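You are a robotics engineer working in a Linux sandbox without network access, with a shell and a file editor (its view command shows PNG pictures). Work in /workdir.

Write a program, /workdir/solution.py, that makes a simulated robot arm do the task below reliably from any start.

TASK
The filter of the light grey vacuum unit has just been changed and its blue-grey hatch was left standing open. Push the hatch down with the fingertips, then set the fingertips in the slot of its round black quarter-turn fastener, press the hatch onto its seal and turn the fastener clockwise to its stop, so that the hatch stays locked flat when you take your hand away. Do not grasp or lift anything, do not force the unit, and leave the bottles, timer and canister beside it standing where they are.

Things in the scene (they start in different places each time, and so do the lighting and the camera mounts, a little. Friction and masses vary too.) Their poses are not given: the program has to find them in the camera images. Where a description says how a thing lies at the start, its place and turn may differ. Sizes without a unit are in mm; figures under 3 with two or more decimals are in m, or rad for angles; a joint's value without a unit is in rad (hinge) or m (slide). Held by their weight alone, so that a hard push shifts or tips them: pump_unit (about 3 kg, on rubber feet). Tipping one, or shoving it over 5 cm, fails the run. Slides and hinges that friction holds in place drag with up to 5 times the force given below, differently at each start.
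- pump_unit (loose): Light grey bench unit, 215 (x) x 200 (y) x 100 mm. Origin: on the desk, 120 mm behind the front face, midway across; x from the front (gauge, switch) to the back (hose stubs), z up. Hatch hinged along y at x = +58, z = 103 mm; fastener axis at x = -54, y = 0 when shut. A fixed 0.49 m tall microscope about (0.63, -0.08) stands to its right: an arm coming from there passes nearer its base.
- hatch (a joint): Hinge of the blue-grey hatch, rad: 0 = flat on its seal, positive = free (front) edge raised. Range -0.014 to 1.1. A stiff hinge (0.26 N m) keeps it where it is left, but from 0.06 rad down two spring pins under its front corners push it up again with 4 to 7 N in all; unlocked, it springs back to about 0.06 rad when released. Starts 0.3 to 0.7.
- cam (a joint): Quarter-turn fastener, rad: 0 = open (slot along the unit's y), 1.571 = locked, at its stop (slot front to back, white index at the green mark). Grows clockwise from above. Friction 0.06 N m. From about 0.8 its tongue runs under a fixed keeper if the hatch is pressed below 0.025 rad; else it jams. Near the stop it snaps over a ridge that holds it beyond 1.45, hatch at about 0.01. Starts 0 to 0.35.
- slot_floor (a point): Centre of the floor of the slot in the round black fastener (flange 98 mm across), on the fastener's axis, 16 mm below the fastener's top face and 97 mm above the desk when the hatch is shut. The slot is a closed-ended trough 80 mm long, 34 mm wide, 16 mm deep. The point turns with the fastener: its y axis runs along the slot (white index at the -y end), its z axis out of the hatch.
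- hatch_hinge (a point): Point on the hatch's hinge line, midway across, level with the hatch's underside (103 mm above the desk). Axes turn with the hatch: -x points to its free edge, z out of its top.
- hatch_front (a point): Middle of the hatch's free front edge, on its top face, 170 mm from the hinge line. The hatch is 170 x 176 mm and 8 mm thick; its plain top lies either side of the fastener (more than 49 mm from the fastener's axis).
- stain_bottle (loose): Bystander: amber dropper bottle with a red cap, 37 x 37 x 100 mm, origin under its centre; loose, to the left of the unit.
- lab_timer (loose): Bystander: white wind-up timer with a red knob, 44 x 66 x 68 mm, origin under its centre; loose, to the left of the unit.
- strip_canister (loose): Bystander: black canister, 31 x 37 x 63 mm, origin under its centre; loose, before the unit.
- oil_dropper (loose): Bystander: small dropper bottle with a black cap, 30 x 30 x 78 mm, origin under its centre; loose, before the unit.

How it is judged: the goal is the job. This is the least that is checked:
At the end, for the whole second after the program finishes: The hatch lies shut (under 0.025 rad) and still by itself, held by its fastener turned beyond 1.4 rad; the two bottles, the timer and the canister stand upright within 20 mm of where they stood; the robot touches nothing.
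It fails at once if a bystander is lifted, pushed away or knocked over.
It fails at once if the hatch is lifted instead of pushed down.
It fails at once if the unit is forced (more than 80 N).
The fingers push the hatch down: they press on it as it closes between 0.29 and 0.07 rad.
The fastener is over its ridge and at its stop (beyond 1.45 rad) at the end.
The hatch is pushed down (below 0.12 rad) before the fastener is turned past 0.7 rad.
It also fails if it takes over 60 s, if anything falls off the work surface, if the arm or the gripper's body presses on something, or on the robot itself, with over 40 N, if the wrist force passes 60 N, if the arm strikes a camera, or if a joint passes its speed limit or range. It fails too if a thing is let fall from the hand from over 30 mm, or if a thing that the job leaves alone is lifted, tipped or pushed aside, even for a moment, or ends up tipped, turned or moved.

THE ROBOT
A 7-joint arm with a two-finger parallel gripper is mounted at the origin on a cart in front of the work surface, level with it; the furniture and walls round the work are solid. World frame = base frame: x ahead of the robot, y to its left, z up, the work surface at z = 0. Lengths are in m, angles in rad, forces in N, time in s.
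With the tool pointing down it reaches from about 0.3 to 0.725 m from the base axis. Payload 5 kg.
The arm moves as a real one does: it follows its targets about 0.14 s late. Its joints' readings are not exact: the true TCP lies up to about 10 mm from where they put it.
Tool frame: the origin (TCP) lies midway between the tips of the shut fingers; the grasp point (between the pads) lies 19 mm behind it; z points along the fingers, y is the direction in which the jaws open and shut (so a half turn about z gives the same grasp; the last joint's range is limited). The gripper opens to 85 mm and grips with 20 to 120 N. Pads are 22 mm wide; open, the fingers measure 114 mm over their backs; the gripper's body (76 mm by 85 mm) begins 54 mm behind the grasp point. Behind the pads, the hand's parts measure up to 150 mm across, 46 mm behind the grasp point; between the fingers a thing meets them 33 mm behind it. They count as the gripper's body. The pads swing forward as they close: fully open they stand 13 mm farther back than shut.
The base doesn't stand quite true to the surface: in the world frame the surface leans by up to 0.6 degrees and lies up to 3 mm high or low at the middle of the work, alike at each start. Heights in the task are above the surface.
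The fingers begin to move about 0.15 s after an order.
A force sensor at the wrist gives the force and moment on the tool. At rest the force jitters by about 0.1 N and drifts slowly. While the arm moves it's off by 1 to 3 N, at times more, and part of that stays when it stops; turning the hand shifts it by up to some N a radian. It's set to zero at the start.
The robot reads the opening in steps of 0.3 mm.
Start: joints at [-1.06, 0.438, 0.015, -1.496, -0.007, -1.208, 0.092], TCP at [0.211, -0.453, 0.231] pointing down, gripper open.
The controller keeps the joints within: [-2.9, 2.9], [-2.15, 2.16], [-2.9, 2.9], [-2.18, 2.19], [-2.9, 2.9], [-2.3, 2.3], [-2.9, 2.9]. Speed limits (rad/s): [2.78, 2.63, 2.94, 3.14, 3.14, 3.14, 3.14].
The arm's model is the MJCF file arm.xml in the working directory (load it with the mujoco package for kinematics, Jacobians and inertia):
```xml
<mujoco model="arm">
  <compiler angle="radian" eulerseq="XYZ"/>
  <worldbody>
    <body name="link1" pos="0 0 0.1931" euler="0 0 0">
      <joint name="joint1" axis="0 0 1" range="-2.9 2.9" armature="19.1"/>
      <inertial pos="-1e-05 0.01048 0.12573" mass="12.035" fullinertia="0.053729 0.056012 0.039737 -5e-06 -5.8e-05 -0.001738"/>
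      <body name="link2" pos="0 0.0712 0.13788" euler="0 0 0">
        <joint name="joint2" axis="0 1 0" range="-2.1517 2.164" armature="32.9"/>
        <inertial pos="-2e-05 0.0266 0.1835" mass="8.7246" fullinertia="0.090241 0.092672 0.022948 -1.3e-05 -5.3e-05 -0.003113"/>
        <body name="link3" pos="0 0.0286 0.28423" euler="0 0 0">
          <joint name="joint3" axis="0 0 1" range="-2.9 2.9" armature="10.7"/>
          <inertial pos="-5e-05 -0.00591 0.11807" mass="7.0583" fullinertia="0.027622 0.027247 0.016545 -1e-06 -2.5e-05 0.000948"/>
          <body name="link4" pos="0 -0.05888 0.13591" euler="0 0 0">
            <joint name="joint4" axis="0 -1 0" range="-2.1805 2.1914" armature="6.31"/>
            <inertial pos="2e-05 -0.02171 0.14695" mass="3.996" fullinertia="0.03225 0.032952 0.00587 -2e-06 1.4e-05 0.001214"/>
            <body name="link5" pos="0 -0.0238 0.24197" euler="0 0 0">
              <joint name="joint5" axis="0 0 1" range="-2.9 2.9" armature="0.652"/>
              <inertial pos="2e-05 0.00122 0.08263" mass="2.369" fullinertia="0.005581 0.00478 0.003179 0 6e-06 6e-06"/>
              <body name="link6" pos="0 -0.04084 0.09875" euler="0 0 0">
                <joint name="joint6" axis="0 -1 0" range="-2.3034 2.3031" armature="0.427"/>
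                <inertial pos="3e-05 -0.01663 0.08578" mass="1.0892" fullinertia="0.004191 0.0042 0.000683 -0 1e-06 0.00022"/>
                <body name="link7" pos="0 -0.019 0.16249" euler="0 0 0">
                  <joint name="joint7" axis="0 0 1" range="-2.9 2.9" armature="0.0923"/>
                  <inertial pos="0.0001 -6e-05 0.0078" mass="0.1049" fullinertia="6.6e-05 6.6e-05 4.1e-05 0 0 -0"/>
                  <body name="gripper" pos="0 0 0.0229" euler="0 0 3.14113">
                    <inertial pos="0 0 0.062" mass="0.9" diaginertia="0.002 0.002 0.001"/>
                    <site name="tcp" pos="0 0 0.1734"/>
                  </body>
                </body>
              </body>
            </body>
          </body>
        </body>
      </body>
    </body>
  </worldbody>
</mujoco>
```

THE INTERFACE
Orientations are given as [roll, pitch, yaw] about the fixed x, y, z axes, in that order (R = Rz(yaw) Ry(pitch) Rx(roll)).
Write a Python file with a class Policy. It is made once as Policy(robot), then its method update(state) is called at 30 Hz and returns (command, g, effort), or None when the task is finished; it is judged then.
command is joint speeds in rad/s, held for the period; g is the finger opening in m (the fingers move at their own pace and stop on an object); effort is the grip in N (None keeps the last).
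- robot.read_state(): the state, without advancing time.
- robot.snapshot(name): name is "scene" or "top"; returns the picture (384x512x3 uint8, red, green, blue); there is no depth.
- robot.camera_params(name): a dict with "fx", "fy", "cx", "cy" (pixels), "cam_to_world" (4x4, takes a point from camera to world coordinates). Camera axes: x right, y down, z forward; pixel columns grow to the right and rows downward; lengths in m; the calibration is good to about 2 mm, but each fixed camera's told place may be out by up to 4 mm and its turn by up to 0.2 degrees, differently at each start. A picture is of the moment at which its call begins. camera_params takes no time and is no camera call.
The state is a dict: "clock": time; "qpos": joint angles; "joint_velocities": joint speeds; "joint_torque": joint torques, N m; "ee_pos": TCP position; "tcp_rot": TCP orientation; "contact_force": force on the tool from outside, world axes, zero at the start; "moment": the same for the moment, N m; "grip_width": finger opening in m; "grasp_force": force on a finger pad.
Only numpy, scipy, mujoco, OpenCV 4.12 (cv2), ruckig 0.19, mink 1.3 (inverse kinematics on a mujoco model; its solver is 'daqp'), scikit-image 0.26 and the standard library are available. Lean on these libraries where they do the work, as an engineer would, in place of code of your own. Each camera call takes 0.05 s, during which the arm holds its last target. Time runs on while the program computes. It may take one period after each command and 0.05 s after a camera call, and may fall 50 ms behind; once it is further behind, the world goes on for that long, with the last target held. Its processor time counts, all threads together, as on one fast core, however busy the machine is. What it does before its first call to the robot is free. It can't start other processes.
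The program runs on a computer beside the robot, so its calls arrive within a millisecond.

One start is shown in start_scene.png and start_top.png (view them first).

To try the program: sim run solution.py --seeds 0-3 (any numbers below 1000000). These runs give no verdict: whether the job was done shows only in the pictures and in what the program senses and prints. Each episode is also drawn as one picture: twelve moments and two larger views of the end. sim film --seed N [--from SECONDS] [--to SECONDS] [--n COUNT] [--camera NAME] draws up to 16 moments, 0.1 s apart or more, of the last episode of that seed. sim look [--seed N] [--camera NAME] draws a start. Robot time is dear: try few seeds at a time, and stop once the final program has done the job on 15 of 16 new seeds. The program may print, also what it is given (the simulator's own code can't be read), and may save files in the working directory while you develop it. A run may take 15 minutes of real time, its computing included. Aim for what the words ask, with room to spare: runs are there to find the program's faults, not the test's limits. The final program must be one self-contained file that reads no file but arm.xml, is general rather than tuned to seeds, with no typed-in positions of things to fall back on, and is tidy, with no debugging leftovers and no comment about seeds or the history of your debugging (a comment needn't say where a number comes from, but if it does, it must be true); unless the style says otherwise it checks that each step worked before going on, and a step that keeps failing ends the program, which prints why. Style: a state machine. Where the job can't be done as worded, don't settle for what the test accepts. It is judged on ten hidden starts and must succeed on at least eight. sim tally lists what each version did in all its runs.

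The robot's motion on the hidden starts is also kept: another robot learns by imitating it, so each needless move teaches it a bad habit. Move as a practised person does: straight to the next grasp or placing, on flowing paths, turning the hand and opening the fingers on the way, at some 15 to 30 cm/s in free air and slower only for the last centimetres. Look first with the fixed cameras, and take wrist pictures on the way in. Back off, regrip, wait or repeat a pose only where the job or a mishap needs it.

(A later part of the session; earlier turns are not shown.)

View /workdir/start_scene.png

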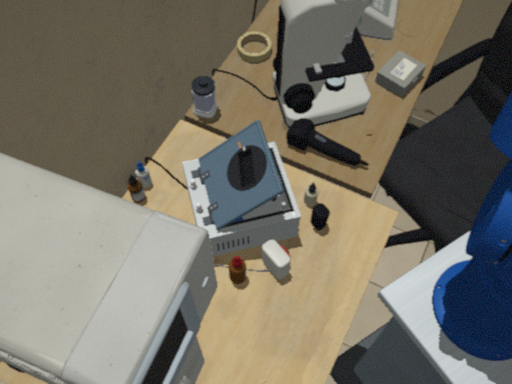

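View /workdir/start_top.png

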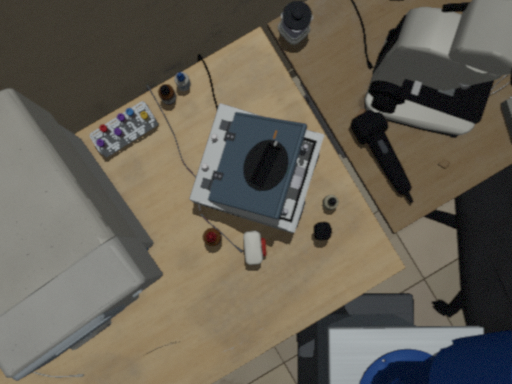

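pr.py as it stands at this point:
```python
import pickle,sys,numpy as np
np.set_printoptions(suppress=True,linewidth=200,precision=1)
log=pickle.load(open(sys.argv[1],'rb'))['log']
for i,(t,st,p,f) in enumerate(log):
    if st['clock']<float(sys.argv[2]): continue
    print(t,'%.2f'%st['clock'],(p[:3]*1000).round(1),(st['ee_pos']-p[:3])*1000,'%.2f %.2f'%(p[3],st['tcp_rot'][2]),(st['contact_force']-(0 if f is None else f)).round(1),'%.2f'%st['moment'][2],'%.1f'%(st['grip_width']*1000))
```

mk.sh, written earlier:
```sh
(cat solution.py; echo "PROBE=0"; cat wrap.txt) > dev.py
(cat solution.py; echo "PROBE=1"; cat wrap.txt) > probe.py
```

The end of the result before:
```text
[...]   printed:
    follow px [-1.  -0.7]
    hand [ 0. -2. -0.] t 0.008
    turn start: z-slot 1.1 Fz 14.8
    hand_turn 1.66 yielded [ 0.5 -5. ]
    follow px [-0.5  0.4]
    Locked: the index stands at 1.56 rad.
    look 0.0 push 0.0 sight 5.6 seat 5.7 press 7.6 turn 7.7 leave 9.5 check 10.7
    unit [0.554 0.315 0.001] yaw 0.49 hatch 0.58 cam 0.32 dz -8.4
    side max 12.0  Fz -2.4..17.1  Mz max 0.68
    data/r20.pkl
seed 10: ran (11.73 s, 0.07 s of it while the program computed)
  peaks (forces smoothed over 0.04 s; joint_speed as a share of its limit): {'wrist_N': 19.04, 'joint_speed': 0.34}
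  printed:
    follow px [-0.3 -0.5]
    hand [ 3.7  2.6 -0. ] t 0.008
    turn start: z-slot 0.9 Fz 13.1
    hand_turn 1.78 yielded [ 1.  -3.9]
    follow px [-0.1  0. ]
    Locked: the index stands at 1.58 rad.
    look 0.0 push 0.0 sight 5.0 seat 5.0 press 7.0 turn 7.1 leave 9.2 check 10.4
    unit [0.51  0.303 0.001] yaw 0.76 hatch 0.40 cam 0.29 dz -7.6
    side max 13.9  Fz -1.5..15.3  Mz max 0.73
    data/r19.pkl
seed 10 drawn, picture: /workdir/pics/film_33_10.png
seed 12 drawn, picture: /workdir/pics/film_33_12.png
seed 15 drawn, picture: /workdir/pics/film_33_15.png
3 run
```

```bash
cd /workdir; sed -n 1,92p solution.py; sed -n '/^class Policy/,$p' solution.py; awk 'length>112' solution.py; python -m pyflakes solution.py 2>&1 | head
```

```bash
cd /workdir; sim run solution.py --seeds 1000-1007
```

```text
"""Push the vacuum unit's hatch down and lock its quarter-turn fastener.

States: look -> push -> sight -> seat -> press -> turn -> leave -> check. A failed step is tried
again (through search if the slot was missed); one that keeps failing ends in give_up.

The fixed cameras give the unit's pose, the hatch's angle and the slot's direction. The joint
readings are too coarse for the slot, so the push also locates the hand: its height from the
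moment the spring pins begin to resist, its place from its outline in the scene camera.
"""
import cv2
import mink
import mujoco
import numpy as np
from scipy.interpolate import PchipInterpolator
from scipy.ndimage import map_coordinates
from scipy.optimize import least_squares
from scipy.spatial.transform import Rotation

DT = 1 / 30
JOINT_SPEED_LIMITS = np.array([2.78, 2.63, 2.94, 3.14, 3.14, 3.14, 3.14])
UP = np.array([0.0, 0.0, 1.0, 0.0])           # hand poses are (x, y, z, yaw)
CLOCKWISE = np.array([0.0, 0.0, 0.0, -1.0])

# The hinge in the unit's frame; the rest in the hatch's frame, whose origin is on the hinge.
HINGE = np.array([0.058, 0.0, 0.103])
HATCH_LENGTH, HATCH_WIDTH, HATCH_THICKNESS = 0.170, 0.176, 0.008
FASTENER_X, FLANGE_Z, FLANGE_RADIUS, SLOT_DEPTH = -0.112, 0.010, 0.049, 0.016
INDEX_RADIUS = 0.045
SIDE_TRIM = 0.0015            # how far the hatch's sides show beyond its nominal width
PUSH_POINT = np.array([-0.147, 0.063, HATCH_THICKNESS])
PINS_ANGLE, SIGHTED_ANGLE, LOCKED_ANGLE, LOWEST_ANGLE = 0.06, 0.045, 0.01, -0.014

PAD_HALF_WIDTH = 0.011
SLOT_OPENING = 0.034          # finger opening for turning the fastener
TIP_SETBACK = 0.001           # how far the tips stand behind the TCP at that opening
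ARM_GIVE = 0.0007             # how far the arm stays above its target while it presses
WIND_UP = 0.04                # rad, how far the hand twists under the stop's torque
GRIP_EFFORT = 60.0
PASSING_RADIUS = 0.36         # the hand swings past the microscope this far from the base axis
SEARCH_STEPS = (0.008, -0.016)  # moves across the slot after missing it

PINS_STEP = 2.5               # N, rise in force that marks the spring pins
TOUCH_FORCE = 5.0             # N
FIRM_FORCE = 24.0             # N, more than hinge and pins together resist with
BINDING_FORCE = 36.0          # N, beyond this the fingertips are set in afresh
STOP_TORQUE = 0.55            # N m, more than the fastener's friction
SIDE_FORCE = 3.0              # N, beyond this the turning hand gives way sideways ...
SIDE_YIELD = 0.001            # ... at this many m/s for each N
LOCKED_TURN = 1.49            # rad
MAX_TRIES = 3


# ---------------------------------------------------------------- geometry

def rot_y(angle):
    return Rotation.from_rotvec([0, angle, 0]).as_matrix()


def rot_z(angle):
    return Rotation.from_rotvec([0, 0, angle]).as_matrix()


class Unit:
    """Where the unit stands."""

    def __init__(self, origin, yaw):
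        self.origin, self.yaw, self.rot = np.array(origin, float), yaw, rot_z(yaw)

    def on_hatch(self, points, angle):
        """World position of points given in the frame of the hatch opened by `angle`."""
        return (np.asarray(points) @ rot_y(angle).T + HINGE) @ self.rot.T + self.origin


def fastener_ring(radius, turns):
    """Points about the fastener's axis, in the hatch's frame, where the index points after `turns`."""
    return np.stack([FASTENER_X - radius * np.sin(turns), -radius * np.cos(turns),
                     np.full(len(turns), FLANGE_Z)], axis=1)


def hand_parts():
    """The shut gripper as it shows in a picture: convex sets of points in the tool frame."""
    circle = np.array([[np.cos(a), np.sin(a)] for a in np.linspace(0, 2 * np.pi, 24, endpoint=False)])

    def link(corners, half_width, radius=0.0):
        profile = np.vstack([corner + radius * circle[::3] for corner in np.array(corners)])
        return np.vstack([np.c_[np.full(len(profile), x), profile] for x in (-half_width, half_width)])

    finger = [link([(31, -108), (57, -89)], 5, 6),                    # driver
              link([(57, -89), (26, -51)], 13, 6),                    # coupler
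              link([(13, -102), (7, -45)], 13, 6),                    # inner link
              link([(26, -51), (7, -45), (7, -33)], 7, 6),            # follower
              link([(0, -38), (0, -1), (9, -1), (14, -38)], 9)]       # pad
class Policy:
    """Each state is a generator that yields one hand pose a period and returns the next state."""

    def __init__(self, robot):
        self.robot = robot
        self.arm = Arm()
        self.state = None
        self.opening = 0.0
        self.failures = {}
        self.unit = self.hatch_angle = self.fastener_turn = self.scene_shift = None
        self.height_error = 0.0       # height by the joint readings minus height by the cameras
        self.slot = None              # x, y, z by the joint readings of the tips pressing the hatch flat
        self.free_force = self.free_torque = None   # the sensor's readings with nothing touched
        self.steps = self.run()

    def update(self, state):
        self.state = state
        pose = next(self.steps, None)
        if pose is None:
            return None
        return self.arm.speeds_to(pose), self.opening, GRIP_EFFORT

    def run(self):
        self.arm.start(self.state)
        step = self.look
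        while step is not None:
            step = yield from step()

    def retry(self, step, reason):
        """The state to go on with after a failure: `step`, unless that failure keeps coming."""
        self.failures[reason] = self.failures.get(reason, 0) + 1
        if self.failures[reason] < MAX_TRIES:
            print(f"Trying again: {reason}.")
            return step
        print(f"Giving up: {reason}.")
        return self.give_up

    def zero_sensor(self, readings):
        self.free_force = np.median([state["contact_force"] for state in readings], axis=0)
        self.free_torque = np.median([state["moment"][2] for state in readings])

    @property
    def force(self):
        return self.state["contact_force"] - self.free_force

    @property
    def height(self):
        return self.state["ee_pos"][2]

    @property
    def hand_turn(self):
        """The fastener's turn that the hand's yaw stands for, without the play in the slot."""
        return self.unit.yaw - self.state["tcp_rot"][2]

    def push_pose(self, angle):
        """The upright hand with the front edge of its tips on the hatch opened by `angle`."""
        tips = self.unit.on_hatch(PUSH_POINT, angle) + PAD_HALF_WIDTH * self.unit.rot[:, 0]
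        return np.r_[tips, self.unit.yaw]

    def look(self):
        """Find the unit, the hatch's angle and the slot's direction with both cameras."""
        views = [View(self.robot, "top"), View(self.robot, "scene")]
        guess = guess_hatch(views[0])
        if guess is not None:
            unit, angle, share = fit_hatch(views, *guess)
            turns = [turn for view in views if (turn := read_index(view, unit, angle)) is not None]
            if share > 0.7 and turns:
                self.unit, self.hatch_angle, self.fastener_turn = unit, angle, np.mean(turns)
                self.scene_shift = views[1].shift
                return self.push
        yield self.arm.pose
        return self.retry(self.look, "the hatch and its fastener were not found in the pictures")

    def push(self):
        """Swing over the hatch's raised edge and follow the hatch down until the pins resist."""
        start = self.arm.pose
        edge = self.unit.on_hatch([-HATCH_LENGTH, PUSH_POINT[1], HATCH_THICKNESS], self.hatch_angle)
        over_edge = np.r_[edge, self.unit.yaw] + 0.045 * UP
        legs = [(over_edge, 0.3), (self.push_pose(self.hatch_angle + 0.12), 0.18)]
        if np.linalg.norm(over_edge[:2] - start[:2]) > 0.3:
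            bearing = (np.arctan2(start[1], start[0]) + np.arctan2(edge[1], edge[0])) / 2
            passing = [PASSING_RADIUS * np.cos(bearing), PASSING_RADIUS * np.sin(bearing),
                       max(start[2], over_edge[2]), (start[3] + self.unit.yaw) / 2]
            legs.insert(0, (passing, 0.3))
        legs += [(self.push_pose(angle), 0.09) for angle in np.linspace(self.hatch_angle + 0.12, 0.16, 4)[1:]]
        legs += [(self.push_pose(angle), 0.03) for angle in (0.03, -0.12)]

        readings, forces = [], []
        for pose in glide(start, legs):
            if self.height > self.push_pose(self.hatch_angle + 0.15)[2] or not readings:
                readings = readings[-4:] + [self.state]
                self.zero_sensor(readings)
            forces.append(self.force[2])
            if self.height < self.push_pose(0.135)[2]:
                if min(forces[-2:]) > max(forces[-7:-3]) + PINS_STEP:
                    self.height_error = self.height + 0.0018 - self.push_pose(PINS_ANGLE)[2]
                    return self.sight
                if self.force[2] > FIRM_FORCE:
                    self.height_error = self.height - self.push_pose(LOWEST_ANGLE)[2]
                    return self.sight
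            if np.linalg.norm(self.force) > FIRM_FORCE:
                break
            yield pose
        yield from glide(self.arm.pose, [(self.arm.pose + 0.03 * UP, 0.15)])
        return self.retry(self.push, "the hatch was not felt to reach its spring pins")

    def sight(self):
        """See where the hand really stands on the hatch, and from that where to aim for the slot."""
        state = self.robot.read_state()
        view = View(self.robot, "scene", self.scene_shift)
        follow_hatch(view, self.unit, SIGHTED_ANGLE)
        tcp = state["ee_pos"] - [0, 0, self.height_error]
        seen = find_hand(view, tcp, state["tcp_rot"], self.unit, SIGHTED_ANGLE)
        if seen is None:
            print("The hand's outline is unclear: aiming by the joint readings.")
            seen = tcp
        floor = self.unit.on_hatch([FASTENER_X, 0, FLANGE_Z - SLOT_DEPTH], 0.0)
        self.slot = floor + state["ee_pos"] - seen - [0, 0, TIP_SETBACK]
        yield self.arm.pose
        return self.seat

    def seat(self):
        """Hop over the flange, opening the fingers, and go down in the slot to its floor."""
        start = self.arm.pose
        floor = np.r_[self.slot, self.unit.yaw - self.fastener_turn]
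        over_slot = floor + (SLOT_DEPTH + 0.015) * UP
        legs = [(over_slot, 0.1), (floor - ARM_GIVE * UP, 0.03)]
        if start[2] < over_slot[2]:
            lifted = np.r_[start[:2], over_slot[2] - 0.003, start[3]]
            legs = [(lifted, 0.15), ((lifted + over_slot) / 2 + 0.012 * UP, 0.15)] + legs

        readings, rim = [], floor[2] + SLOT_DEPTH
        for pose in glide(start, legs):
            if self.height > rim + 0.011:
                self.opening = SLOT_OPENING
                readings = readings[-4:] + [self.state]
                self.zero_sensor(readings)
            elif readings and self.force[2] > TOUCH_FORCE:
                return self.search if self.height > rim - 0.005 else self.press
            yield pose
        return self.press

    def search(self):
        """The tips came down on the slot's rim: stop, and aim a little to one side."""
        reason = "the fingertips missed the slot"
        misses = self.failures.get(reason, 0)
        yield np.r_[self.arm.pose[:2], self.height, self.arm.pose[3]]
        if misses < len(SEARCH_STEPS):
            self.slot = self.slot + SEARCH_STEPS[misses] * rot_z(self.arm.pose[3])[:, 0]
        return self.retry(self.seat, reason)

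    def press(self):
        """Press the hatch onto its seal, and check that it pushes back at the right depth."""
        goal = self.slot[2] - ARM_GIVE
        for _ in range(25):
            if self.height < self.slot[2] + 0.0012 or self.force[2] > FIRM_FORCE:
                break
            yield np.r_[self.arm.pose[:2], max(goal, self.arm.pose[2] - 0.012 * DT), self.arm.pose[3]]
        if self.height > self.slot[2] + 0.003:
            return self.search
        if self.force[2] > TOUCH_FORCE:
            return self.turn
        self.slot[2] -= 0.003
        return self.retry(self.press, "the hatch does not press back on the fingertips")

    def turn(self):
        """Turn clockwise until the fastener stops, giving way so as not to drag or force the unit."""
        speed = 0.0
        while self.state["moment"][2] - self.free_torque < STOP_TORQUE and self.hand_turn < 2.1:
            pose, side = self.arm.pose, np.linalg.norm(self.force[:2])
            if np.linalg.norm(self.force) > BINDING_FORCE:
                self.slot = np.r_[pose[:2], self.slot[2] + 0.001]
                self.fastener_turn = self.hand_turn
                return self.retry(self.seat, "the fingertips bind in the slot")
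            to_go = max(1.55 - (self.unit.yaw - pose[3]), 0.0)
            speed = min(speed + 5.0 * DT, np.sqrt(0.35 ** 2 + 2 * 2.5 * to_go),
                        np.interp(side, [12.0, 20.0], [1.1, 0.1]))
            give = SIDE_YIELD * self.force[:2] * (1 - SIDE_FORCE / max(side, SIDE_FORCE))
            too_deep = self.height < self.slot[2] - 0.0003 or self.force[2] > FIRM_FORCE
            rise = 0.005 if too_deep and pose[2] < self.slot[2] + 0.0008 else 0.0
            yield pose + np.r_[give, rise, -speed] * DT
        at_stop = self.hand_turn > LOCKED_TURN
        yield np.r_[self.arm.pose[:3], self.state["tcp_rot"][2]]
        if at_stop:
            return self.leave
        for _ in range(12):
            yield self.arm.pose - 0.4 * DT * CLOCKWISE
        self.slot[2] -= 0.0015
        return self.retry(self.press, "the fastener jams before its stop")

    def leave(self):
        """Ease off, draw the fingers in from the slot's walls and lift until the index is in view."""
        start = self.arm.pose
        eased = start - WIND_UP * CLOCKWISE
        legs = [(eased + 0.004 * UP, 0.12), (eased + 0.01 * UP, 0.12), (eased + 0.026 * UP, 0.07),
                (eased + 0.13 * UP, 0.25)]
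        for pose in glide(start, legs):
            if pose[2] > start[2] + 0.001:
                self.opening = 0.0
            yield pose
        return self.check

    def check(self):
        """The index must stand at the stop, which the tongue reaches only under its keeper."""
        view = View(self.robot, "scene", self.scene_shift)
        follow_hatch(view, self.unit, LOCKED_ANGLE)
        turn = read_index(view, self.unit, LOCKED_ANGLE)
        if turn is None:
            yield self.arm.pose
            return self.retry(self.check, "the fastener's index can't be seen")
        if turn < LOCKED_TURN:
            self.fastener_turn = turn
            return self.retry(self.seat, "the fastener is short of its stop")
        print(f"Locked: the index stands at {turn:.2f} rad.")
        return None

    def give_up(self):
        """Take the hand off the unit and end."""
        if self.unit is not None:
            yield from glide(self.arm.pose, [(self.arm.pose + 0.06 * UP, 0.12)])
        return None
```

```text
seed 1000: ran (12.47 s)
  peaks (forces smoothed over 0.04 s; joint_speed as a share of its limit): {'wrist_N': 14.38, 'joint_speed': 0.35}
  printed:
    Locked: the index stands at 1.56 rad.
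seed 1001: ran (11.43 s)
  peaks (forces smoothed over 0.04 s; joint_speed as a share of its limit): {'wrist_N': 13.89, 'joint_speed': 0.35}
  printed:
    Locked: the index stands at 1.53 rad.
seed 1002: ran (11.83 s)
  peaks (forces smoothed over 0.04 s; joint_speed as a share of its limit): {'wrist_N': 16.5, 'joint_speed': 0.35}
  printed:
    Locked: the index stands at 1.52 rad.
seed 1003: ran (11.93 s)
  peaks (forces smoothed over 0.04 s; joint_speed as a share of its limit): {'wrist_N': 33.39, 'joint_speed': 0.35}
  printed:
    Locked: the index stands at 1.56 rad.
seed 1004: ran (12.52 s, 0.05 s of it while the program computed)
  peaks (forces smoothed over 0.04 s; joint_speed as a share of its limit): {'wrist_N': 14.65, 'joint_speed': 0.35}
  printed:
    Locked: the index stands at 1.55 rad.
seed 1005: ran (12.73 s)
  peaks (forces smoothed over 0.04 s; joint_speed as a share of its limit): {'wrist_N': 21.19, 'joint_speed': 0.35}
  printed:
    Locked: the index stands at 1.58 rad.
seed 1006: ran (11.53 s)
  peaks (forces smoothed over 0.04 s; joint_speed as a share of its limit): {'wrist_N': 20.83, 'joint_speed': 0.34}
  printed:
    Locked: the index stands at 1.58 rad.
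seed 1007: ran (13.82 s, 0.05 s of it while the program computed)
  peaks (forces smoothed over 0.04 s; joint_speed as a share of its limit): {'wrist_N': 38.28, 'joint_speed': 0.35}
  printed:
    Trying again: the fingertips bind in the slot.
    Locked: the index stands at 1.54 rad.
seed 1000 drawn, picture: /workdir/pics/film_41_1000.png
seed 1001 drawn, picture: /workdir/pics/film_41_1001.png
seed 1002 drawn, picture: /workdir/pics/film_41_1002.png
seed 1003 drawn, picture: /workdir/pics/film_41_1003.png
seed 1004 drawn, picture: /workdir/pics/film_41_1004.png
seed 1005 drawn, picture: /workdir/pics/film_41_1005.png
seed 1006 drawn, picture: /workdir/pics/film_41_1006.png
seed 1007 drawn, picture: /workdir/pics/film_41_1007.png
8 run
```

```bash
cd /workdir; sed -i 's/(26, -51)\], 13, 6),                    # coupler/(26, -51)], 11.5, 6),                  # coupler/' solution.py; grep -n coupler solution.py; sh mk.sh; sim run dev.py --seeds 1007,1003,1002 | tee out.txt
for f in $(grep -o 'data/r[0-9]*.pkl' out.txt); do echo $f; python pr.py $f 4.5 | awk '/^push/{p[NR]=$0;next} /^seat/&&!d{for(i=NR-9;i<NR;i++)print p[i];d=1} /^(press|turn)/&&NR%3==0{print} /^leave/&&n++<16&&n%2{print}'; done
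```

```text
89:              link([(57, -89), (26, -51)], 11.5, 6),                  # coupler
seed 1007: ran (13.9 s)
  peaks (forces smoothed over 0.04 s; joint_speed as a share of its limit): {'wrist_N': 37.09, 'joint_speed': 0.34}
  printed:
    follow px [-0.6 -0.6]
    hand [ 2.3  0.3 -0. ] t 0.004
    turn start: z-slot 0.8 Fz 14.0
    Trying again: the fingertips bind in the slot.
    turn start: z-slot 0.9 Fz 11.4
    hand_turn 1.71 yielded [ 0.2 -0.7]
    follow px [0.2 0.1]
    Locked: the index stands at 1.56 rad.
    look 0.0 push 0.0 sight 5.4 seat 5.5 press 7.4 turn 7.5 seat 9.2 press 10.8 turn 10.8 leave 11.4 check 12.6
    unit [ 0.474  0.297 -0.   ] yaw 0.45 hatch 0.56 cam 1.58 dz -6.5
    side max 13.3  Fz -2.1..34.6  Mz max 0.75
    data/r23.pkl
seed 1003: ran (11.93 s)
  peaks (forces smoothed over 0.04 s; joint_speed as a share of its limit): {'wrist_N': 33.39, 'joint_speed': 0.35}
  printed:
    follow px [-0.2  0.1]
    hand [-2.   0.1 -0. ] t 0.004
    turn start: z-slot 1.1 Fz 12.4
    hand_turn 1.64 yielded [-1.3 -7.1]
    follow px [-0.2 -0. ]
    Locked: the index stands at 1.56 rad.
    look 0.0 push 0.0 sight 5.4 seat 5.5 press 7.5 turn 7.5 leave 9.4 check 10.6
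    unit [ 0.451  0.345 -0.   ] yaw 1.16 hatch 0.70 cam 0.24 dz -6.0
    side max 16.0  Fz -1.5..34.1  Mz max 0.82
    data/r21.pkl
seed 1002: ran (11.87 s)
  peaks (forces smoothed over 0.04 s; joint_speed as a share of its limit): {'wrist_N': 16.99, 'joint_speed': 0.35}
  printed:
    follow px [-0.2 -0.6]
    hand [ 3.7 -1.7  0. ] t 0.007
    turn start: z-slot 0.9 Fz 11.9
    hand_turn 1.83 yielded [ 3.6 -4.5]
    follow px [ 0.  -0.4]
    Locked: the index stands at 1.53 rad.
    look 0.0 push 0.0 sight 5.0 seat 5.0 press 7.0 turn 7.0 leave 9.3 check 10.5
    unit [0.454 0.313 0.002] yaw 0.71 hatch 0.41 cam 0.26 dz -8.1
    side max 12.5  Fz -0.8..12.4  Mz max 0.77
    data/r22.pkl
seed 1002 drawn, picture: /workdir/pics/film_44_1002.png
seed 1003 drawn, picture: /workdir/pics/film_44_1003.png
seed 1007 drawn, picture: /workdir/pics/film_44_1007.png
3 run
data/r23.pkl
push 5.10 [376.7 319.4 109.7] [ 1.9 -0.4  9.6] 0.45 0.45 [-3.3 -3.7  5.3] -0.05 -0.0
push 5.13 [376.7 319.4 108.7] [ 1.8 -0.4  9.6] 0.45 0.45 [-3.2 -3.7  5.2] -0.07 -0.0
push 5.17 [376.7 319.4 107.7] [ 1.8 -0.4  9.6] 0.45 0.45 [-3.2 -3.   5. ] -0.08 -0.0
push 5.20 [376.7 319.3 106.7] [ 1.8 -0.4  9.6] 0.45 0.45 [-3.2 -3.6  5. ] -0.06 -0.0
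push 5.23 [376.7 319.3 105.7] [ 1.8 -0.4  9.6] 0.45 0.45 [-3.5 -3.5  5.2] -0.07 -0.0
push 5.27 [376.6 319.3 104.7] [ 1.8 -0.4  9.6] 0.45 0.45 [-3.  -3.2  4.9] -0.07 -0.0
push 5.30 [376.6 319.3 103.7] [ 1.7 -0.4  9.6] 0.45 0.45 [-3.9 -3.7  4.9] -0.06 -0.0
push 5.33 [376.6 319.3 102.7] [ 1.7 -0.4  9.6] 0.45 0.45 [-5.1 -3.8  9.7] -0.06 -0.0

press 7.42 [423.3 272.8  88.6] [ 0.8 -0.1  3.3] 0.23 0.23 [-2.3  1.3 13.7] -0.08 33.9
turn 7.52 [423.3 272.8  88.6] [ 0.8 -0.1  1.5] 0.22 0.23 [-3.   1.5 14. ] -0.11 33.9
turn 7.62 [423.2 272.8  88.6] [ 0.9 -0.1  0.8] 0.17 0.23 [-3.   1.  14.4] -0.06 33.9
turn 7.72 [423.2 272.8  88.6] [1.4 0.  0.9] 0.08 0.20 [ 1.3  0.  13.1] 0.03 34.2
turn 7.82 [423.3 272.8  88.6] [1.9 0.2 0.9] -0.03 0.13 [ 3.9 -1.2 12.2] 0.16 34.2
turn 7.92 [423.4 272.7  88.6] [1.9 0.1 0.9] -0.14 0.03 [ 1.7 -5.3 12.6] 0.16 34.2
turn 8.02 [423.4 272.   88.6] [1.9 0.6 0.9] -0.25 -0.08 [ -0.4 -12.6  14.4] 0.20 34.2
turn 8.12 [423.6 271.2  88.6] [1.4 0.9 0.7] -0.36 -0.18 [  3.6 -10.2  15.4] 0.17 34.2
turn 8.22 [423.9 270.4  88.6] [0.9 1.4 0.5] -0.47 -0.29 [  4.5 -12.1  14.2] 0.18 34.2
turn 8.32 [424.3 269.5  88.8] [0.2 2.  0.2] -0.57 -0.40 [  5.6 -11.7  13.9] 0.18 34.2
turn 8.42 [424.7 268.6  89.3] [-0.5  2.6 -0.5] -0.67 -0.50 [  4.9 -11.8  14.4] 0.19 34.2
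turn 8.52 [424.8 268.   89.8] [-0.6  2.6 -1.1] -0.78 -0.60 [-1.2 -6.1 13.8] 0.20 34.2
turn 8.62 [424.5 267.9  90.3] [-0.3  2.1 -1.8] -0.89 -0.71 [-7.3 -1.  14.4] 0.22 34.2
turn 8.72 [423.9 267.9  90.3] [-0.1  1.9 -2. ] -0.99 -0.81 [-8.3 -0.2 15.2] 0.24 34.2
turn 8.82 [423.4 267.9  90.3] [ 0.1  1.5 -2.2] -1.06 -0.92 [-8.3  1.6 17.3] 0.23 34.2
turn 8.92 [422.8 268.   90.3] [ 0.3  1.2 -2.4] -1.11 -1.00 [-8.6  2.1 24.9] 0.24 34.2
turn 9.02 [422.3 268.2  90.3] [ 0.6  0.8 -2.5] -1.14 -1.07 [-7.1  4.3 30.5] 0.23 34.2
turn 9.12 [421.9 268.6  90.3] [ 0.8  0.2 -2.6] -1.18 -1.11 [-6.4  6.4 34.6] 0.24 34.2
press 10.82 [421.9 268.6  89.6] [0.3 0.3 2.3] -1.12 -1.12 [0.1 0.4 0.3] -0.01 33.9
turn 10.92 [421.9 268.6  89.6] [0.4 0.2 0.8] -1.15 -1.12 [-1.4  0.6 11.7] -0.02 34.2
turn 11.02 [421.9 268.6  89.6] [0.4 0.2 0.6] -1.19 -1.14 [ 0.5 -3.6 11.7] 0.10 34.2
turn 11.12 [422.  268.2  89.6] [0.2 0.5 0.6] -1.22 -1.17 [ 2.3 -6.9 11.9] 0.19 34.2
turn 11.22 [422.2 267.9  89.6] [0.1 0.6 0.6] -1.26 -1.20 [ 2.1 -5.4 11.5] 0.16 34.2
turn 11.32 [422.1 267.9  89.6] [0.5 0.6 0.5] -1.29 -1.23 [-4.2  4.2 11.4] 0.54 34.2
leave 11.38 [422.1 267.9  89.9] [0.7 0.8 0.2] -1.24 -1.25 [-5.7  8.7 10.8] 0.75 34.2
leave 11.45 [422.1 267.9  92.6] [ 0.7  0.8 -2.5] -1.21 -1.26 [-6.5  9.6 11.5] 0.69 34.2
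leave 11.52 [422.1 267.9  97.9] [ 0.6  0.9 -7.7] -1.20 -1.24 [-5.3  7.8 12.4] 0.13 34.2
leave 11.58 [422.1 267.9 102.7] [  0.4   0.9 -12.7] -1.20 -1.22 [-12.1   3.9  12.4] -0.12 32.6
leave 11.65 [422.1 267.9 107.4] [ -1.8  -0.9 -16.8] -1.20 -1.21 [-5.6  0.5  4.3] -0.04 23.2
leave 11.72 [422.1 267.9 112.1] [ -3.1  -2.  -19.1] -1.20 -1.21 [-0.3  0.3 -1.6] 0.01 13.1
leave 11.78 [422.1 267.9 116.9] [ -3.6  -2.4 -18.8] -1.20 -1.21 [-0.4  0.6 -2.1] 0.01 3.4
leave 11.85 [422.1 267.9 123.5] [ -2.   -1.3 -18.2] -1.20 -1.20 [ 0.7  0.3 -1.4] -0.00 0.0
data/r21.pkl
push 5.17 [362.5 298.8 114.7] [0.6 0.6 5.4] 1.16 1.16 [-0.2 -2.4  3.6] 0.01 -0.0
push 5.20 [362.5 298.7 113.7] [0.5 0.5 5.3] 1.16 1.16 [ 0.1 -3.   4. ] 0.00 -0.0
push 5.23 [362.5 298.7 112.7] [0.5 0.5 5.2] 1.16 1.16 [-0.1 -2.5  3.9] 0.01 -0.0
push 5.27 [362.5 298.7 111.7] [0.4 0.4 5.2] 1.16 1.16 [-0.4 -2.1  3.4] 0.00 -0.0
push 5.30 [362.4 298.7 110.7] [0.4 0.4 5.2] 1.16 1.16 [-0.4 -2.2  3.1] 0.01 -0.0
push 5.33 [362.4 298.7 109.7] [0.4 0.4 5.2] 1.16 1.16 [-0.6 -2.   3.1] -0.00 -0.0
push 5.37 [362.4 298.7 108.7] [0.4 0.4 5.2] 1.16 1.16 [-0.1 -2.5  3.2] 0.02 -0.0
push 5.40 [362.4 298.7 107.7] [0.3 0.4 5.2] 1.16 1.16 [-1.2 -3.9  8.5] 0.00 -0.0

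press 7.52 [431.7 295.   89.2] [ 0.7 -0.   2.4] 0.92 0.92 [-1.  -0.3 12.6] 0.00 33.9
turn 7.62 [431.7 295.   89.2] [0.7 0.  1. ] 0.89 0.92 [-1.3 -1.4 12. ] 0.02 33.9
turn 7.72 [431.7 295.   89.2] [ 0.7 -0.   0.8] 0.80 0.90 [-0.5 -2.5 12.7] 0.19 33.9
turn 7.82 [431.7 294.9  89.2] [ 0.8 -0.3  0.8] 0.69 0.84 [-0.5 -4.4 12.7] 0.20 34.2
turn 7.92 [431.8 294.6  89.2] [ 0.8 -0.2  0.8] 0.58 0.75 [ 3.5 -5.4 11.7] 0.21 34.2
turn 8.02 [432.  293.9  89.2] [0.8 0.2 0.8] 0.48 0.65 [  2.1 -13.4  10.7] 0.25 34.2
turn 8.12 [432.3 292.7  89.2] [0.2 0.9 0.6] 0.41 0.55 [  5.  -13.8  11.8] 0.23 34.2
turn 8.22 [432.9 291.6  89.4] [-0.5  1.5  0.2] 0.34 0.46 [  7.2 -13.   12.1] 0.23 34.2
turn 8.32 [433.  291.   89.9] [-0.5  1.3 -0.6] 0.24 0.39 [-0.6 -6.  12.9] 0.21 33.9
turn 8.42 [432.9 290.8  90.4] [-0.3  0.8 -1.2] 0.13 0.30 [-4.5 -4.1 13. ] 0.20 33.9
turn 8.52 [432.6 290.4  90.9] [-0.2  0.6 -1.9] 0.02 0.20 [-4.4 -7.  12.8] 0.23 33.9
turn 8.62 [432.3 289.8  90.9] [-0.3  0.7 -2.2] -0.09 0.09 [-2.9 -9.4 13.8] 0.23 33.9
turn 8.72 [432.2 289.2  90.9] [-0.5  0.6 -2.5] -0.20 -0.02 [-2.2 -9.2 14.9] 0.22 33.9
turn 8.82 [432.1 288.9  90.9] [-0.9  0.3 -2.9] -0.30 -0.13 [-2.9 -4.6 14.9] 0.22 33.9
turn 8.92 [431.9 288.8  90.9] [-1.1 -0.1 -3.2] -0.37 -0.23 [-4.9 -2.4 19.2] 0.22 33.9
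turn 9.02 [431.5 288.5  90.9] [-1.1 -0.2 -3.4] -0.41 -0.31 [-6.5 -4.3 25.7] 0.24 33.9
turn 9.12 [431.1 288.2  90.9] [-1.  -0.2 -3.5] -0.44 -0.37 [-6.2 -4.2 31.7] 0.21 34.2
turn 9.22 [430.8 288.   90.9] [-0.9 -0.1 -3.5] -0.48 -0.41 [-6.8 -4.7 30. ] 0.23 34.2
turn 9.32 [430.5 287.8  90.9] [-0.9 -0.1 -3.5] -0.51 -0.45 [-4.8 -2.8 27.4] 0.42 34.2
leave 9.42 [430.4 287.9  91.2] [-1.  -0.  -3.8] -0.47 -0.48 [-11.3   7.3  26.8] 0.76 34.2
leave 9.48 [430.4 287.9  93.9] [-1.  -0.  -6.4] -0.44 -0.49 [-10.8   8.1  24.9] 0.73 34.2
leave 9.55 [430.4 287.9  99.2] [ -1.   -0.  -11.5] -0.43 -0.47 [-8.9  6.8 15.5] 0.12 34.2
leave 9.62 [430.4 287.9 104.1] [ -0.6   0.2 -15.5] -0.43 -0.45 [-2.9  6.9  1.1] 0.21 32.6
leave 9.68 [430.4 287.9 108.7] [ -0.6   0.  -18. ] -0.43 -0.44 [ 0.4 -0.2  0.3] 0.02 23.2
leave 9.75 [430.4 287.9 113.4] [ -2.9  -1.9 -18.9] -0.43 -0.43 [-0.2 -1.  -1.5] -0.00 13.1
leave 9.82 [430.4 287.9 118.2] [ -2.9  -2.1 -17.7] -0.43 -0.43 [-0.5  0.1 -0. ] -0.00 3.4
leave 9.88 [430.4 287.9 124.8] [ -1.2  -1.  -17. ] -0.43 -0.43 [ 0.1 -0.5 -0.2] -0.02 0.0
data/r22.pkl
push 4.70 [354.1 310.5 114.3] [0.7 0.1 5.2] 0.71 0.71 [-2.4 -3.2  4. ] 0.00 -0.0
push 4.73 [354.1 310.5 113.3] [0.7 0.1 5.2] 0.71 0.71 [-1.9 -3.8  4. ] -0.00 -0.0
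push 4.77 [354.1 310.5 112.3] [0.6 0.1 5.2] 0.71 0.71 [-1.7 -3.8  3.6] 0.00 -0.0
push 4.80 [354.1 310.5 111.3] [0.6 0.1 5.2] 0.71 0.71 [-2.  -3.7  3.5] 0.00 -0.0
push 4.83 [354.1 310.5 110.3] [0.6 0.1 5.2] 0.71 0.71 [-1.7 -3.4  3.4] 0.01 -0.0
push 4.87 [354.1 310.5 109.3] [0.6 0.1 5.2] 0.71 0.71 [-1.4 -3.6  2.9] -0.00 -0.0
push 4.90 [354.1 310.5 108.3] [0.7 0.  5.2] 0.71 0.71 [-1.6 -2.8  2.8] 0.02 -0.0
push 4.93 [354.1 310.5 107.3] [ 0.7 -0.   5.2] 0.71 0.71 [-4.5 -3.   8. ] -0.00 -0.0

press 7.02 [409.5 280.   88.8] [ 0.8 -0.1  2.2] 0.45 0.45 [-1.4 -0.5 11.7] -0.01 33.9
turn 7.12 [409.5 280.   88.8] [ 0.8 -0.   0.9] 0.42 0.45 [-0.5 -1.  12.2] 0.01 33.9
turn 7.22 [409.5 280.   88.8] [1.2 0.  0.7] 0.34 0.43 [-0.2  0.6 11.6] 0.06 33.9
turn 7.32 [409.5 280.   88.8] [1.6 0.2 0.8] 0.23 0.38 [ 2.7 -0.1  9.9] 0.09 34.2
turn 7.42 [409.6 280.   88.8] [1.7 0.2 0.8] 0.12 0.29 [ 4.  -0.6  9.2] 0.10 34.2
turn 7.52 [409.6 279.9  88.8] [1.7 0.1 0.8] 0.01 0.18 [ 3.6 -2.2 10.3] 0.10 34.2
turn 7.62 [409.8 279.8  88.8] [1.6 0.2 0.8] -0.10 0.07 [ 3.4 -4.  11.8] 0.09 34.2
turn 7.72 [410.  279.6  88.8] [1.4 0.4 0.8] -0.21 -0.03 [ 5.  -5.1 11.3] 0.10 34.2
turn 7.82 [410.2 279.2  88.8] [1.1 0.7 0.8] -0.32 -0.14 [ 4.3 -6.4 12.2] 0.09 34.2
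turn 7.92 [410.5 278.8  88.8] [0.9 1.  0.8] -0.43 -0.25 [ 4.  -6.9 12.2] 0.09 34.2
turn 8.02 [410.8 278.3  88.8] [0.6 1.5 0.8] -0.54 -0.36 [ 4.5 -7.6 11.5] 0.10 34.2
turn 8.12 [411.  277.9  88.8] [0.3 2.  0.8] -0.65 -0.47 [ 4.7 -6.9 11.2] 0.09 34.2
turn 8.22 [411.3 277.5  88.8] [0.1 2.4 0.8] -0.75 -0.58 [ 3.9 -6.5 10.8] 0.09 34.2
turn 8.32 [411.5 277.1  88.8] [-0.1  2.8  0.8] -0.81 -0.68 [ 3.4 -5.7 11.2] 0.08 34.2
turn 8.42 [411.7 276.9  88.8] [-0.2  2.9  0.8] -0.86 -0.76 [ 3.5 -4.7 10.7] 0.08 34.2
turn 8.52 [411.8 276.8  88.8] [-0.   2.6  0.8] -0.89 -0.82 [ 3.3 -2.1 11. ] 0.08 34.2
turn 8.62 [412.  276.7  88.8] [-0.   2.5  0.8] -0.93 -0.86 [ 5.2 -3.6 11. ] 0.13 33.9
turn 8.72 [412.3 276.4  88.8] [-0.2  2.6  0.8] -0.96 -0.90 [ 5.  -5.  11.3] 0.15 33.9
turn 8.82 [412.5 276.2  88.8] [-0.3  2.6  0.8] -1.00 -0.93 [ 3.9 -4.9 11.1] 0.13 33.9
turn 8.92 [412.7 276.   88.8] [-0.3  2.5  0.8] -1.03 -0.97 [ 3.2 -3.8 11.4] 0.13 33.9
turn 9.02 [412.8 275.8  88.8] [-0.3  2.5  0.8] -1.07 -1.00 [ 3.  -4.7 11. ] 0.12 33.9
turn 9.12 [413.  275.5  88.8] [-0.3  2.5  0.8] -1.10 -1.04 [ 2.7 -4.6 11.1] 0.13 33.9
turn 9.22 [413.1 275.4  88.8] [-0.2  2.5  0.8] -1.14 -1.07 [ 1.8 -1.2 10.8] 0.37 34.2
turn 9.32 [413.1 275.5  88.8] [-0.2  2.5  0.8] -1.11 -1.11 [ 1.6  9.3 10.3] 0.66 34.2
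leave 9.35 [413.1 275.5  89.2] [-0.2  2.6  0.5] -1.10 -1.12 [ 0.7 12.4  9.9] 0.71 34.2
leave 9.42 [413.1 275.5  91.8] [-0.1  2.7 -2.2] -1.07 -1.12 [-2.5 11.3 10.8] 0.68 34.2
leave 9.48 [413.1 275.5  97.1] [-0.1  2.7 -7.4] -1.07 -1.10 [-3.5 11.4 11.3] 0.24 34.2
leave 9.55 [413.1 275.5 102. ] [ -0.3   2.6 -12.4] -1.07 -1.08 [-8.1  4.6 11.2] -0.02 32.6
leave 9.62 [413.1 275.5 106.7] [ -3.1   0.1 -16.7] -1.07 -1.07 [-6.1 -0.7  6.7] -0.05 23.2
leave 9.68 [413.1 275.5 111.3] [ -4.3  -1.  -19.1] -1.07 -1.07 [-0.1 -0.9 -0.5] -0.00 13.1
leave 9.75 [413.1 275.5 116.1] [ -4.   -1.1 -18.7] -1.07 -1.06 [-0.2 -0.8 -0. ] 0.01 3.4
leave 9.82 [413.1 275.5 122.7] [ -2.1  -0.4 -18.1] -1.07 -1.06 [-0.1 -1.5  0.5] -0.00 0.0
```

```bash
cd /workdir; python pr.py data/r23.pkl 2.8 | awk 'NR%3==0' | head -42; python - <<'E'
import pickle,numpy as np
np.set_printoptions(precision=2,suppress=True)
for k in (21,22,23):
    log=pickle.load(open(f'data/r{k}.pkl','rb'))['log']
    t=np.array([l[1]['clock'] for l in log]);d=np.diff(t);print([(log[i][0],t[i].round(2),d[i].round(3)) for i in np.flatnonzero(abs(d-1/30)>.004)], log[150][1]['qpos'])
E
```

```text
push 2.87 [366.9 282.5 244.5] [ -3.3 -47.6   3.9] 0.42 0.34 [-1.2 -0.3 -1.3] -0.07 0.0
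push 2.97 [370.3 306.8 244.5] [ -5.1 -41.9   4.2] 0.45 0.39 [0.5 0.5 0.2] -0.05 0.0
push 3.07 [377.8 322.6 241.3] [-10.3 -29.9   7.3] 0.45 0.43 [ 0.  -0.4  0.4] -0.07 0.0
push 3.17 [390.6 328.9 230.3] [-18.5 -13.8  17.2] 0.45 0.46 [-0.3  1.9  1.5] -0.05 0.0
push 3.27 [402.4 333.2 217.5] [-21.5  -5.3  23.9] 0.45 0.46 [ 0.2 -0.5 -0.4] -0.07 0.0
push 3.37 [409.5 335.4 205. ] [-20.6  -2.4  24.9] 0.45 0.46 [-0.1 -0.8 -1.2] -0.06 0.0
push 3.47 [408.4 334.8 196. ] [-9.7  2.1 20.6] 0.45 0.46 [0.  0.6 0.2] -0.06 0.0
push 3.57 [403.  332.2 189.3] [ 2.2  6.2 15.5] 0.45 0.46 [ 0.7 -0.8 -0.3] -0.07 0.0
push 3.67 [397.6 329.5 182.7] [ 8.5  7.5 13.7] 0.45 0.46 [ 1.3 -1.3  1.4] -0.06 0.0
push 3.77 [393.3 327.4 175. ] [ 6.9  3.8 10.8] 0.45 0.46 [-0.3 -0.5 -0.4] -0.06 0.0
push 3.87 [389.5 325.6 167. ] [ 6.4  1.5 10.6] 0.45 0.45 [-2.3  2.2  6.1] -0.09 -0.0
push 3.97 [386.3 324.  158.8] [ 6.8  1.4 12.8] 0.45 0.45 [-2.4  0.1  6.5] -0.08 -0.0
push 4.07 [383.4 322.6 150.4] [ 6.   1.1 14.1] 0.45 0.45 [-1.8 -2.3  6.4] -0.06 -0.0
push 4.17 [381.  321.5 141.8] [ 5.7  0.9 16. ] 0.45 0.45 [-2.4 -2.2  6. ] -0.07 -0.0
push 4.27 [379.4 320.7 134.6] [ 5.2  0.9 17. ] 0.45 0.45 [-1.6 -2.8  6.8] -0.06 -0.0
push 4.37 [378.9 320.4 131.5] [ 3.7  0.2 13.1] 0.45 0.45 [-2.3 -3.4  6.2] -0.07 -0.0
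push 4.47 [378.3 320.2 128.5] [ 2.6 -0.5 10.1] 0.45 0.45 [-3.1 -3.   5.7] -0.07 -0.0
push 4.57 [377.8 319.9 125.6] [ 2.6 -0.3  9.4] 0.45 0.45 [-3.  -2.7  5.5] -0.07 -0.0
push 4.67 [377.4 319.7 122.6] [ 2.7 -0.2  9.5] 0.45 0.45 [-2.7 -3.4  5.4] -0.07 -0.0
push 4.77 [377.  319.5 119.7] [ 2.5 -0.2  9.6] 0.45 0.45 [-2.3 -3.2  5.2] -0.07 -0.0
push 4.87 [376.8 319.4 116.7] [ 2.3 -0.3  9.7] 0.45 0.45 [-2.8 -3.3  5.6] -0.06 -0.0
push 4.97 [376.8 319.4 113.7] [ 2.  -0.4  9.7] 0.45 0.45 [-2.9 -3.3  5.3] -0.06 -0.0
push 5.07 [376.7 319.4 110.7] [ 1.9 -0.4  9.6] 0.45 0.45 [-3.6 -3.5  5.6] -0.07 -0.0
push 5.17 [376.7 319.4 107.7] [ 1.8 -0.4  9.6] 0.45 0.45 [-3.2 -3.   5. ] -0.08 -0.0
push 5.27 [376.6 319.3 104.7] [ 1.8 -0.4  9.6] 0.45 0.45 [-3.  -3.2  4.9] -0.07 -0.0
sight 5.37 [376.6 319.3 102.7] [ 1.6 -0.5  8.6] 0.45 0.45 [-5.9 -3.9 10.4] -0.07 -0.0
seat 5.52 [376.6 319.3 105.7] [ 1.2 -0.7  2.1] 0.45 0.45 [-5.7 -3.7 10.9] -0.08 -0.0
seat 5.62 [376.6 319.3 114.7] [ 1.2 -0.8 -7.1] 0.45 0.45 [-5.5 -3.5 10.7] -0.07 -0.0
seat 5.72 [382.4 313.6 124.9] [ -5.1   4.2 -16.8] 0.42 0.45 [-0.3 -0.6 -0.9] -0.06 -0.0
seat 5.82 [392.5 303.5 129.5] [-16.4  11.8 -14.3] 0.38 0.44 [-1.1  0.1 -1. ] -0.06 0.0
seat 5.92 [401.2 294.8 130.8] [-16.2  17.5  -4.8] 0.33 0.41 [-0.1 -0.3 -0. ] -0.07 0.0
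seat 6.02 [408.2 287.8 129.6] [-11.6  14.9   1.9] 0.30 0.36 [ 0.3 -0.1  0.7] -0.06 1.5
seat 6.12 [415.1 280.9 127.3] [-9.2 11.7  5.8] 0.27 0.32 [-0.5 -0.6  0. ] -0.06 15.9
seat 6.22 [421.5 274.6 123.6] [-8.2 10.6  9.3] 0.24 0.29 [ 0.5 -0.2  0.1] -0.07 30.8
seat 6.32 [423.3 272.8 119.5] [-5.   5.3  9.7] 0.23 0.26 [ 0.2 -0.2  0.2] -0.04 33.9
seat 6.42 [423.3 272.8 116.5] [-2.2 -0.4  6.8] 0.23 0.23 [ 0.   0.5 -1.4] -0.06 33.9
seat 6.52 [423.3 272.8 113.5] [ 0.3 -0.3  5.5] 0.23 0.23 [ 0.2 -0.   0. ] -0.06 33.9
seat 6.62 [423.3 272.8 110.5] [2.2 1.1 6.4] 0.23 0.23 [-0.   0.7  0.3] -0.06 33.9
seat 6.72 [423.3 272.8 107.5] [2.4 1.4 6.8] 0.23 0.23 [-0.2  0.9 -0. ] -0.05 33.9
seat 6.82 [423.3 272.8 104.5] [1.4 0.6 6.2] 0.23 0.23 [-0.8  0.7  0.1] -0.07 33.9
seat 6.92 [423.3 272.8 101.5] [1.1 0.1 5.8] 0.23 0.23 [-0.6  0.3 -0.1] -0.06 33.9
seat 7.02 [423.3 272.8  98.5] [1.  0.  5.5] 0.23 0.23 [-0.   0.6 -0.1] -0.07 33.9
[('push', np.float64(0.0), np.float64(0.133)), ('sight', np.float64(5.43), np.float64(0.083))] [ 0.77  0.51  0.02 -1.75 -0.01 -0.88 -0.37]
[('push', np.float64(0.0), np.float64(0.133)), ('sight', np.float64(4.97), np.float64(0.083))] [ 0.8   0.53  0.02 -1.77 -0.01 -0.85  0.11]
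[('push', np.float64(0.0), np.float64(0.133)), ('sight', np.float64(5.37), np.float64(0.083))] [ 0.78  0.55  0.02 -1.68 -0.01 -0.9   0.35]
```

```bash
cd /workdir; cat > jq.py <<'E'
import pickle,numpy as np,glob
from solution import *
np.set_printoptions(precision=1,suppress=True,linewidth=170)
log=pickle.load(open('data/r23.pkl','rb'))['log']
A=Arm();A.start(log[0][1])
for i,(t,st,p,f) in enumerate(log):
    v=A.speeds_to(p)
    if 3.2<st['clock']<7.6 and i%5==0: print(t,'%.2f'%st['clock'],(st['qpos']-A.target.q)*1000,v*1000,st['joint_torque'])
for k in range(2,24):
    log=pickle.load(open(f'data/r{k}.pkl','rb'))['log']
    e=lambda l:((l[1]['ee_pos']-l[2][:3])*1000)
    print(k,e([l for l in log if l[0]=='push'][-1]),e([l for l in log if l[0]=='seat'][-8]))
E
python jq.py
```

```text
push 3.27 [ 21.  -77.   -0.  -47.5   2.2 -13.8  12.4] [-96.2 364.   -0.  169.4  -5.7 194.6 -95.4] [-27.8   4.3  -3.3  24.   -2.8  -0.6  -0.6]
push 3.43 [ 17.9 -46.8   0.   -5.9   2.8 -36.3   7.3] [   8.2   51.4   -0.1 -197.7   -1.5  249.    10.2] [-17.2 -37.2  -3.8  23.   -3.9   5.2  -0.9]
push 3.60 [  1.5  -0.4   0.   47.3   2.8 -40.7  -3.6] [  36.9  -67.5    0.  -321.9   -0.   254.4   39.3] [ -6.9 -80.4  -4.3 -12.9  -6.4   5.1  -0.7]
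push 3.77 [ -4.5   6.2   0.   46.2   1.1 -41.7  -8.4] [  27.2   -5.3    0.  -268.    -1.1  262.7   29.7] [   5.2 -108.7   -4.5    7.1   -5.5    5.5    1. ]
push 3.93 [ -7.9  -0.5   0.   40.1   1.  -41.7  -5.9] [  22.8   26.1    0.  -235.4   -1.7  261.5   25.4] [ 21.4 -84.   -4.7   2.3  -5.9   5.6   0.8]
push 4.10 [ -7.1  -9.2  -0.   34.8   1.2 -42.5  -5.2] [  18.4   54.5    0.  -203.5   -2.4  258.    21.2] [ 17.7 -54.8  -4.7   4.7  -5.6   6.5   0.9]
push 4.27 [ -6.  -19.5  -0.   25.9   0.3 -37.3  -4.2] [   7.7   52.5    0.  -102.6   -1.9  155.1    9.6] [18.1  3.6 -4.7  4.8 -4.9  6.6  0.9]
push 4.43 [ -4.5 -16.5   0.    9.5   0.4 -18.4  -2.6] [  3.9  30.1   0.  -52.8  -1.1  83.    5. ] [ 17.  -18.9  -4.7   9.   -5.2   6.5   0.9]
push 4.60 [ -4.3 -15.   -0.    7.5   0.6 -14.9  -2.3] [  3.4  32.8   0.  -49.3  -1.1  82.    4.5] [ 18.2 -16.7  -4.8   4.5  -5.4   6.7   0.8]
push 4.77 [ -4.3 -16.1  -0.    6.5   0.8 -14.3  -2.1] [  2.2  37.3   0.  -42.6  -1.2  79.9   3.3] [ 18.1 -13.   -4.8   4.8  -5.6   6.7   0.9]
push 4.93 [ -4.  -17.   -0.    5.    1.  -13.9  -1.9] [  0.4  43.4   0.  -32.4  -1.3  75.9   1.5] [ 18.  -13.6  -4.9   5.   -5.9   6.8   0.9]
push 5.10 [ -3.8 -17.5  -0.    4.    1.2 -13.6  -1.7] [  0.3  44.5   0.  -30.8  -1.4  75.3   1.4] [ 17.9 -14.3  -4.9   4.9  -6.1   6.9   0.9]
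push 5.27 [ -3.8 -17.6   0.    3.7   1.5 -13.6  -1.7] [  0.2  45.5   0.  -29.3  -1.4  74.8   1.4] [ 17.9 -15.2  -5.    4.8  -6.4   6.9   0.9]
seat 5.48 [-3.7 -9.6  0.  -1.6  1.5 -1.8 -1.5] [ -0.  -44.2   0.   26.7   1.4 -71.   -1.1] [ 17.4 -23.6  -5.    6.   -6.7   7.5   0.8]
seat 5.65 [ -2.8  14.    0.  -16.9   0.8  36.7  -1.4] [ -24.4 -187.5   -0.1  134.6    5.7 -322.1   11.4] [ 17.4 -91.7  -5.1  19.4  -6.4  -1.5   0.8]
seat 5.82 [ 40.2  14.1   0.1 -27.1  -0.4  35.8 -24.8] [-294.5  -15.6   -0.   101.9    1.1 -117.5  197. ] [ -56.8 -110.9   -5.2   36.6   -5.    -4.5    0.9]
seat 5.98 [ 41.8  -6.8   0.  -11.1  -0.3  11.5 -24.7] [-199.    48.1    0.    42.9   -0.8    5.2  137.1] [-27.6 -59.7  -5.4  23.7  -4.6  -4.8   0.9]
seat 6.15 [ 28.7 -18.    0.   -6.9  -0.1  -1.8 -22. ] [-188.8   79.1    0.    30.9   -1.6   48.2  133.6] [-10.4   2.5  -5.6  29.4  -4.4  -4.7   0.9]
seat 6.32 [ 14.5 -18.8   0.    1.1   0.2 -16.  -11.5] [ -1.2  47.7   0.1 -34.3  -1.5  82.    2.1] [-12.7  -3.8  -5.9  26.6  -4.6   1.5   0.9]
seat 6.48 [ -0.9  -7.5   0.    6.9   0.4 -17.   -1.6] [  0.   43.6   0.  -30.3  -1.3  73.9   1.1] [ -3.5 -35.8  -6.2  16.8  -5.    5.    0.8]
seat 6.65 [ -1.   -7.4   0.   11.3   0.6 -14.   -0.3] [  0.   44.4   0.  -29.2  -1.3  73.6   1.1] [ -2.1 -18.7  -6.4  -0.5  -5.6   5.1   0.9]
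seat 6.82 [ -1.   -8.6   0.    7.4   0.8 -12.8  -0.2] [  0.   45.    0.  -28.2  -1.4  73.2   1.1] [  1.9 -15.8  -6.7   5.   -6.3   5.2   0.8]
seat 6.98 [ -1.   -8.    0.    5.9  -0.2 -12.1  -0.2] [  0.   45.7   0.  -27.1  -1.4  72.8   1.2] [  5.3 -19.8  -7.    3.5  -5.1   5.1   0.8]
seat 7.15 [ -1.1  -7.9   0.    5.3   0.1 -11.7  -0.2] [  0.   46.4   0.  -26.1  -1.5  72.5   1.2] [  8.8 -19.6  -7.2   3.5  -5.3   5.2   0.9]
seat 7.32 [ -1.1  -7.9   0.    4.8   0.3 -11.3  -0.2] [  0.   42.8   0.  -22.8  -1.4  65.6   1.1] [ 12.3 -19.3  -7.5   3.3  -5.6   5.2   0.8]
press 7.48 [-1.  -2.6  0.   2.4 -0.3 -4.   0.1] [-0. -0.  0. -0. -0.  0.  0.] [ 14.2 -22.1  -7.7   1.3  -5.1   5.8   0.8]
2 [0.3 0.6 5.1] [0.7 0.3 5.3]
3 [0.4 0.5 5.2] [0.8 0.2 5.4]
4 [0.5 0.5 9.4] [ 0.8 -0.2  5.4]
5 [ 1.6 -1.1  9.6] [0.4 0.6 5.4]
6 [-0.3  0.1  6.2] [0.6 0.1 5.3]
7 [0.3 0.3 5.2] [1.2 0.2 6.3]
8 [ 0.4 -0.   7. ] [0.7 0.  5.4]
9 [ 0.8 -1.5  6.5] [0.9 0.3 6.2]
10 [0.4 0.2 5.2] [0.5 0.3 5.3]
11 [0.3 0.3 5.2] [0.7 0.1 5.3]
12 [ 0.7 -1.5  6.5] [0.3 0.5 5.3]
13 [ 1.6 -1.1  9.6] [0.3 0.6 5.4]
14 [0.3 0.2 5.2] [0.6 0.3 5.4]
15 [0.4 0.3 5.2] [0.6 0.4 5.4]
16 [0.3 0.2 5.2] [0.9 0.4 5.8]
17 [ 0.8 -1.5  6.5] [0.7 0.1 5.3]
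18 [ 0.7 -1.5  6.5] [0.7 0.1 5.3]
19 [-0.3  0.1  6.2] [0.6 0.1 5.3]
20 [ 1.6 -1.1  9.6] [0.4 0.6 5.4]
21 [0.3 0.4 5.2] [0.6 0.2 5.3]
22 [ 0.7 -0.   5.2] [0.7 0.2 5.3]
23 [ 1.7 -0.4  9.6] [0.1 0.8 5.4]
```

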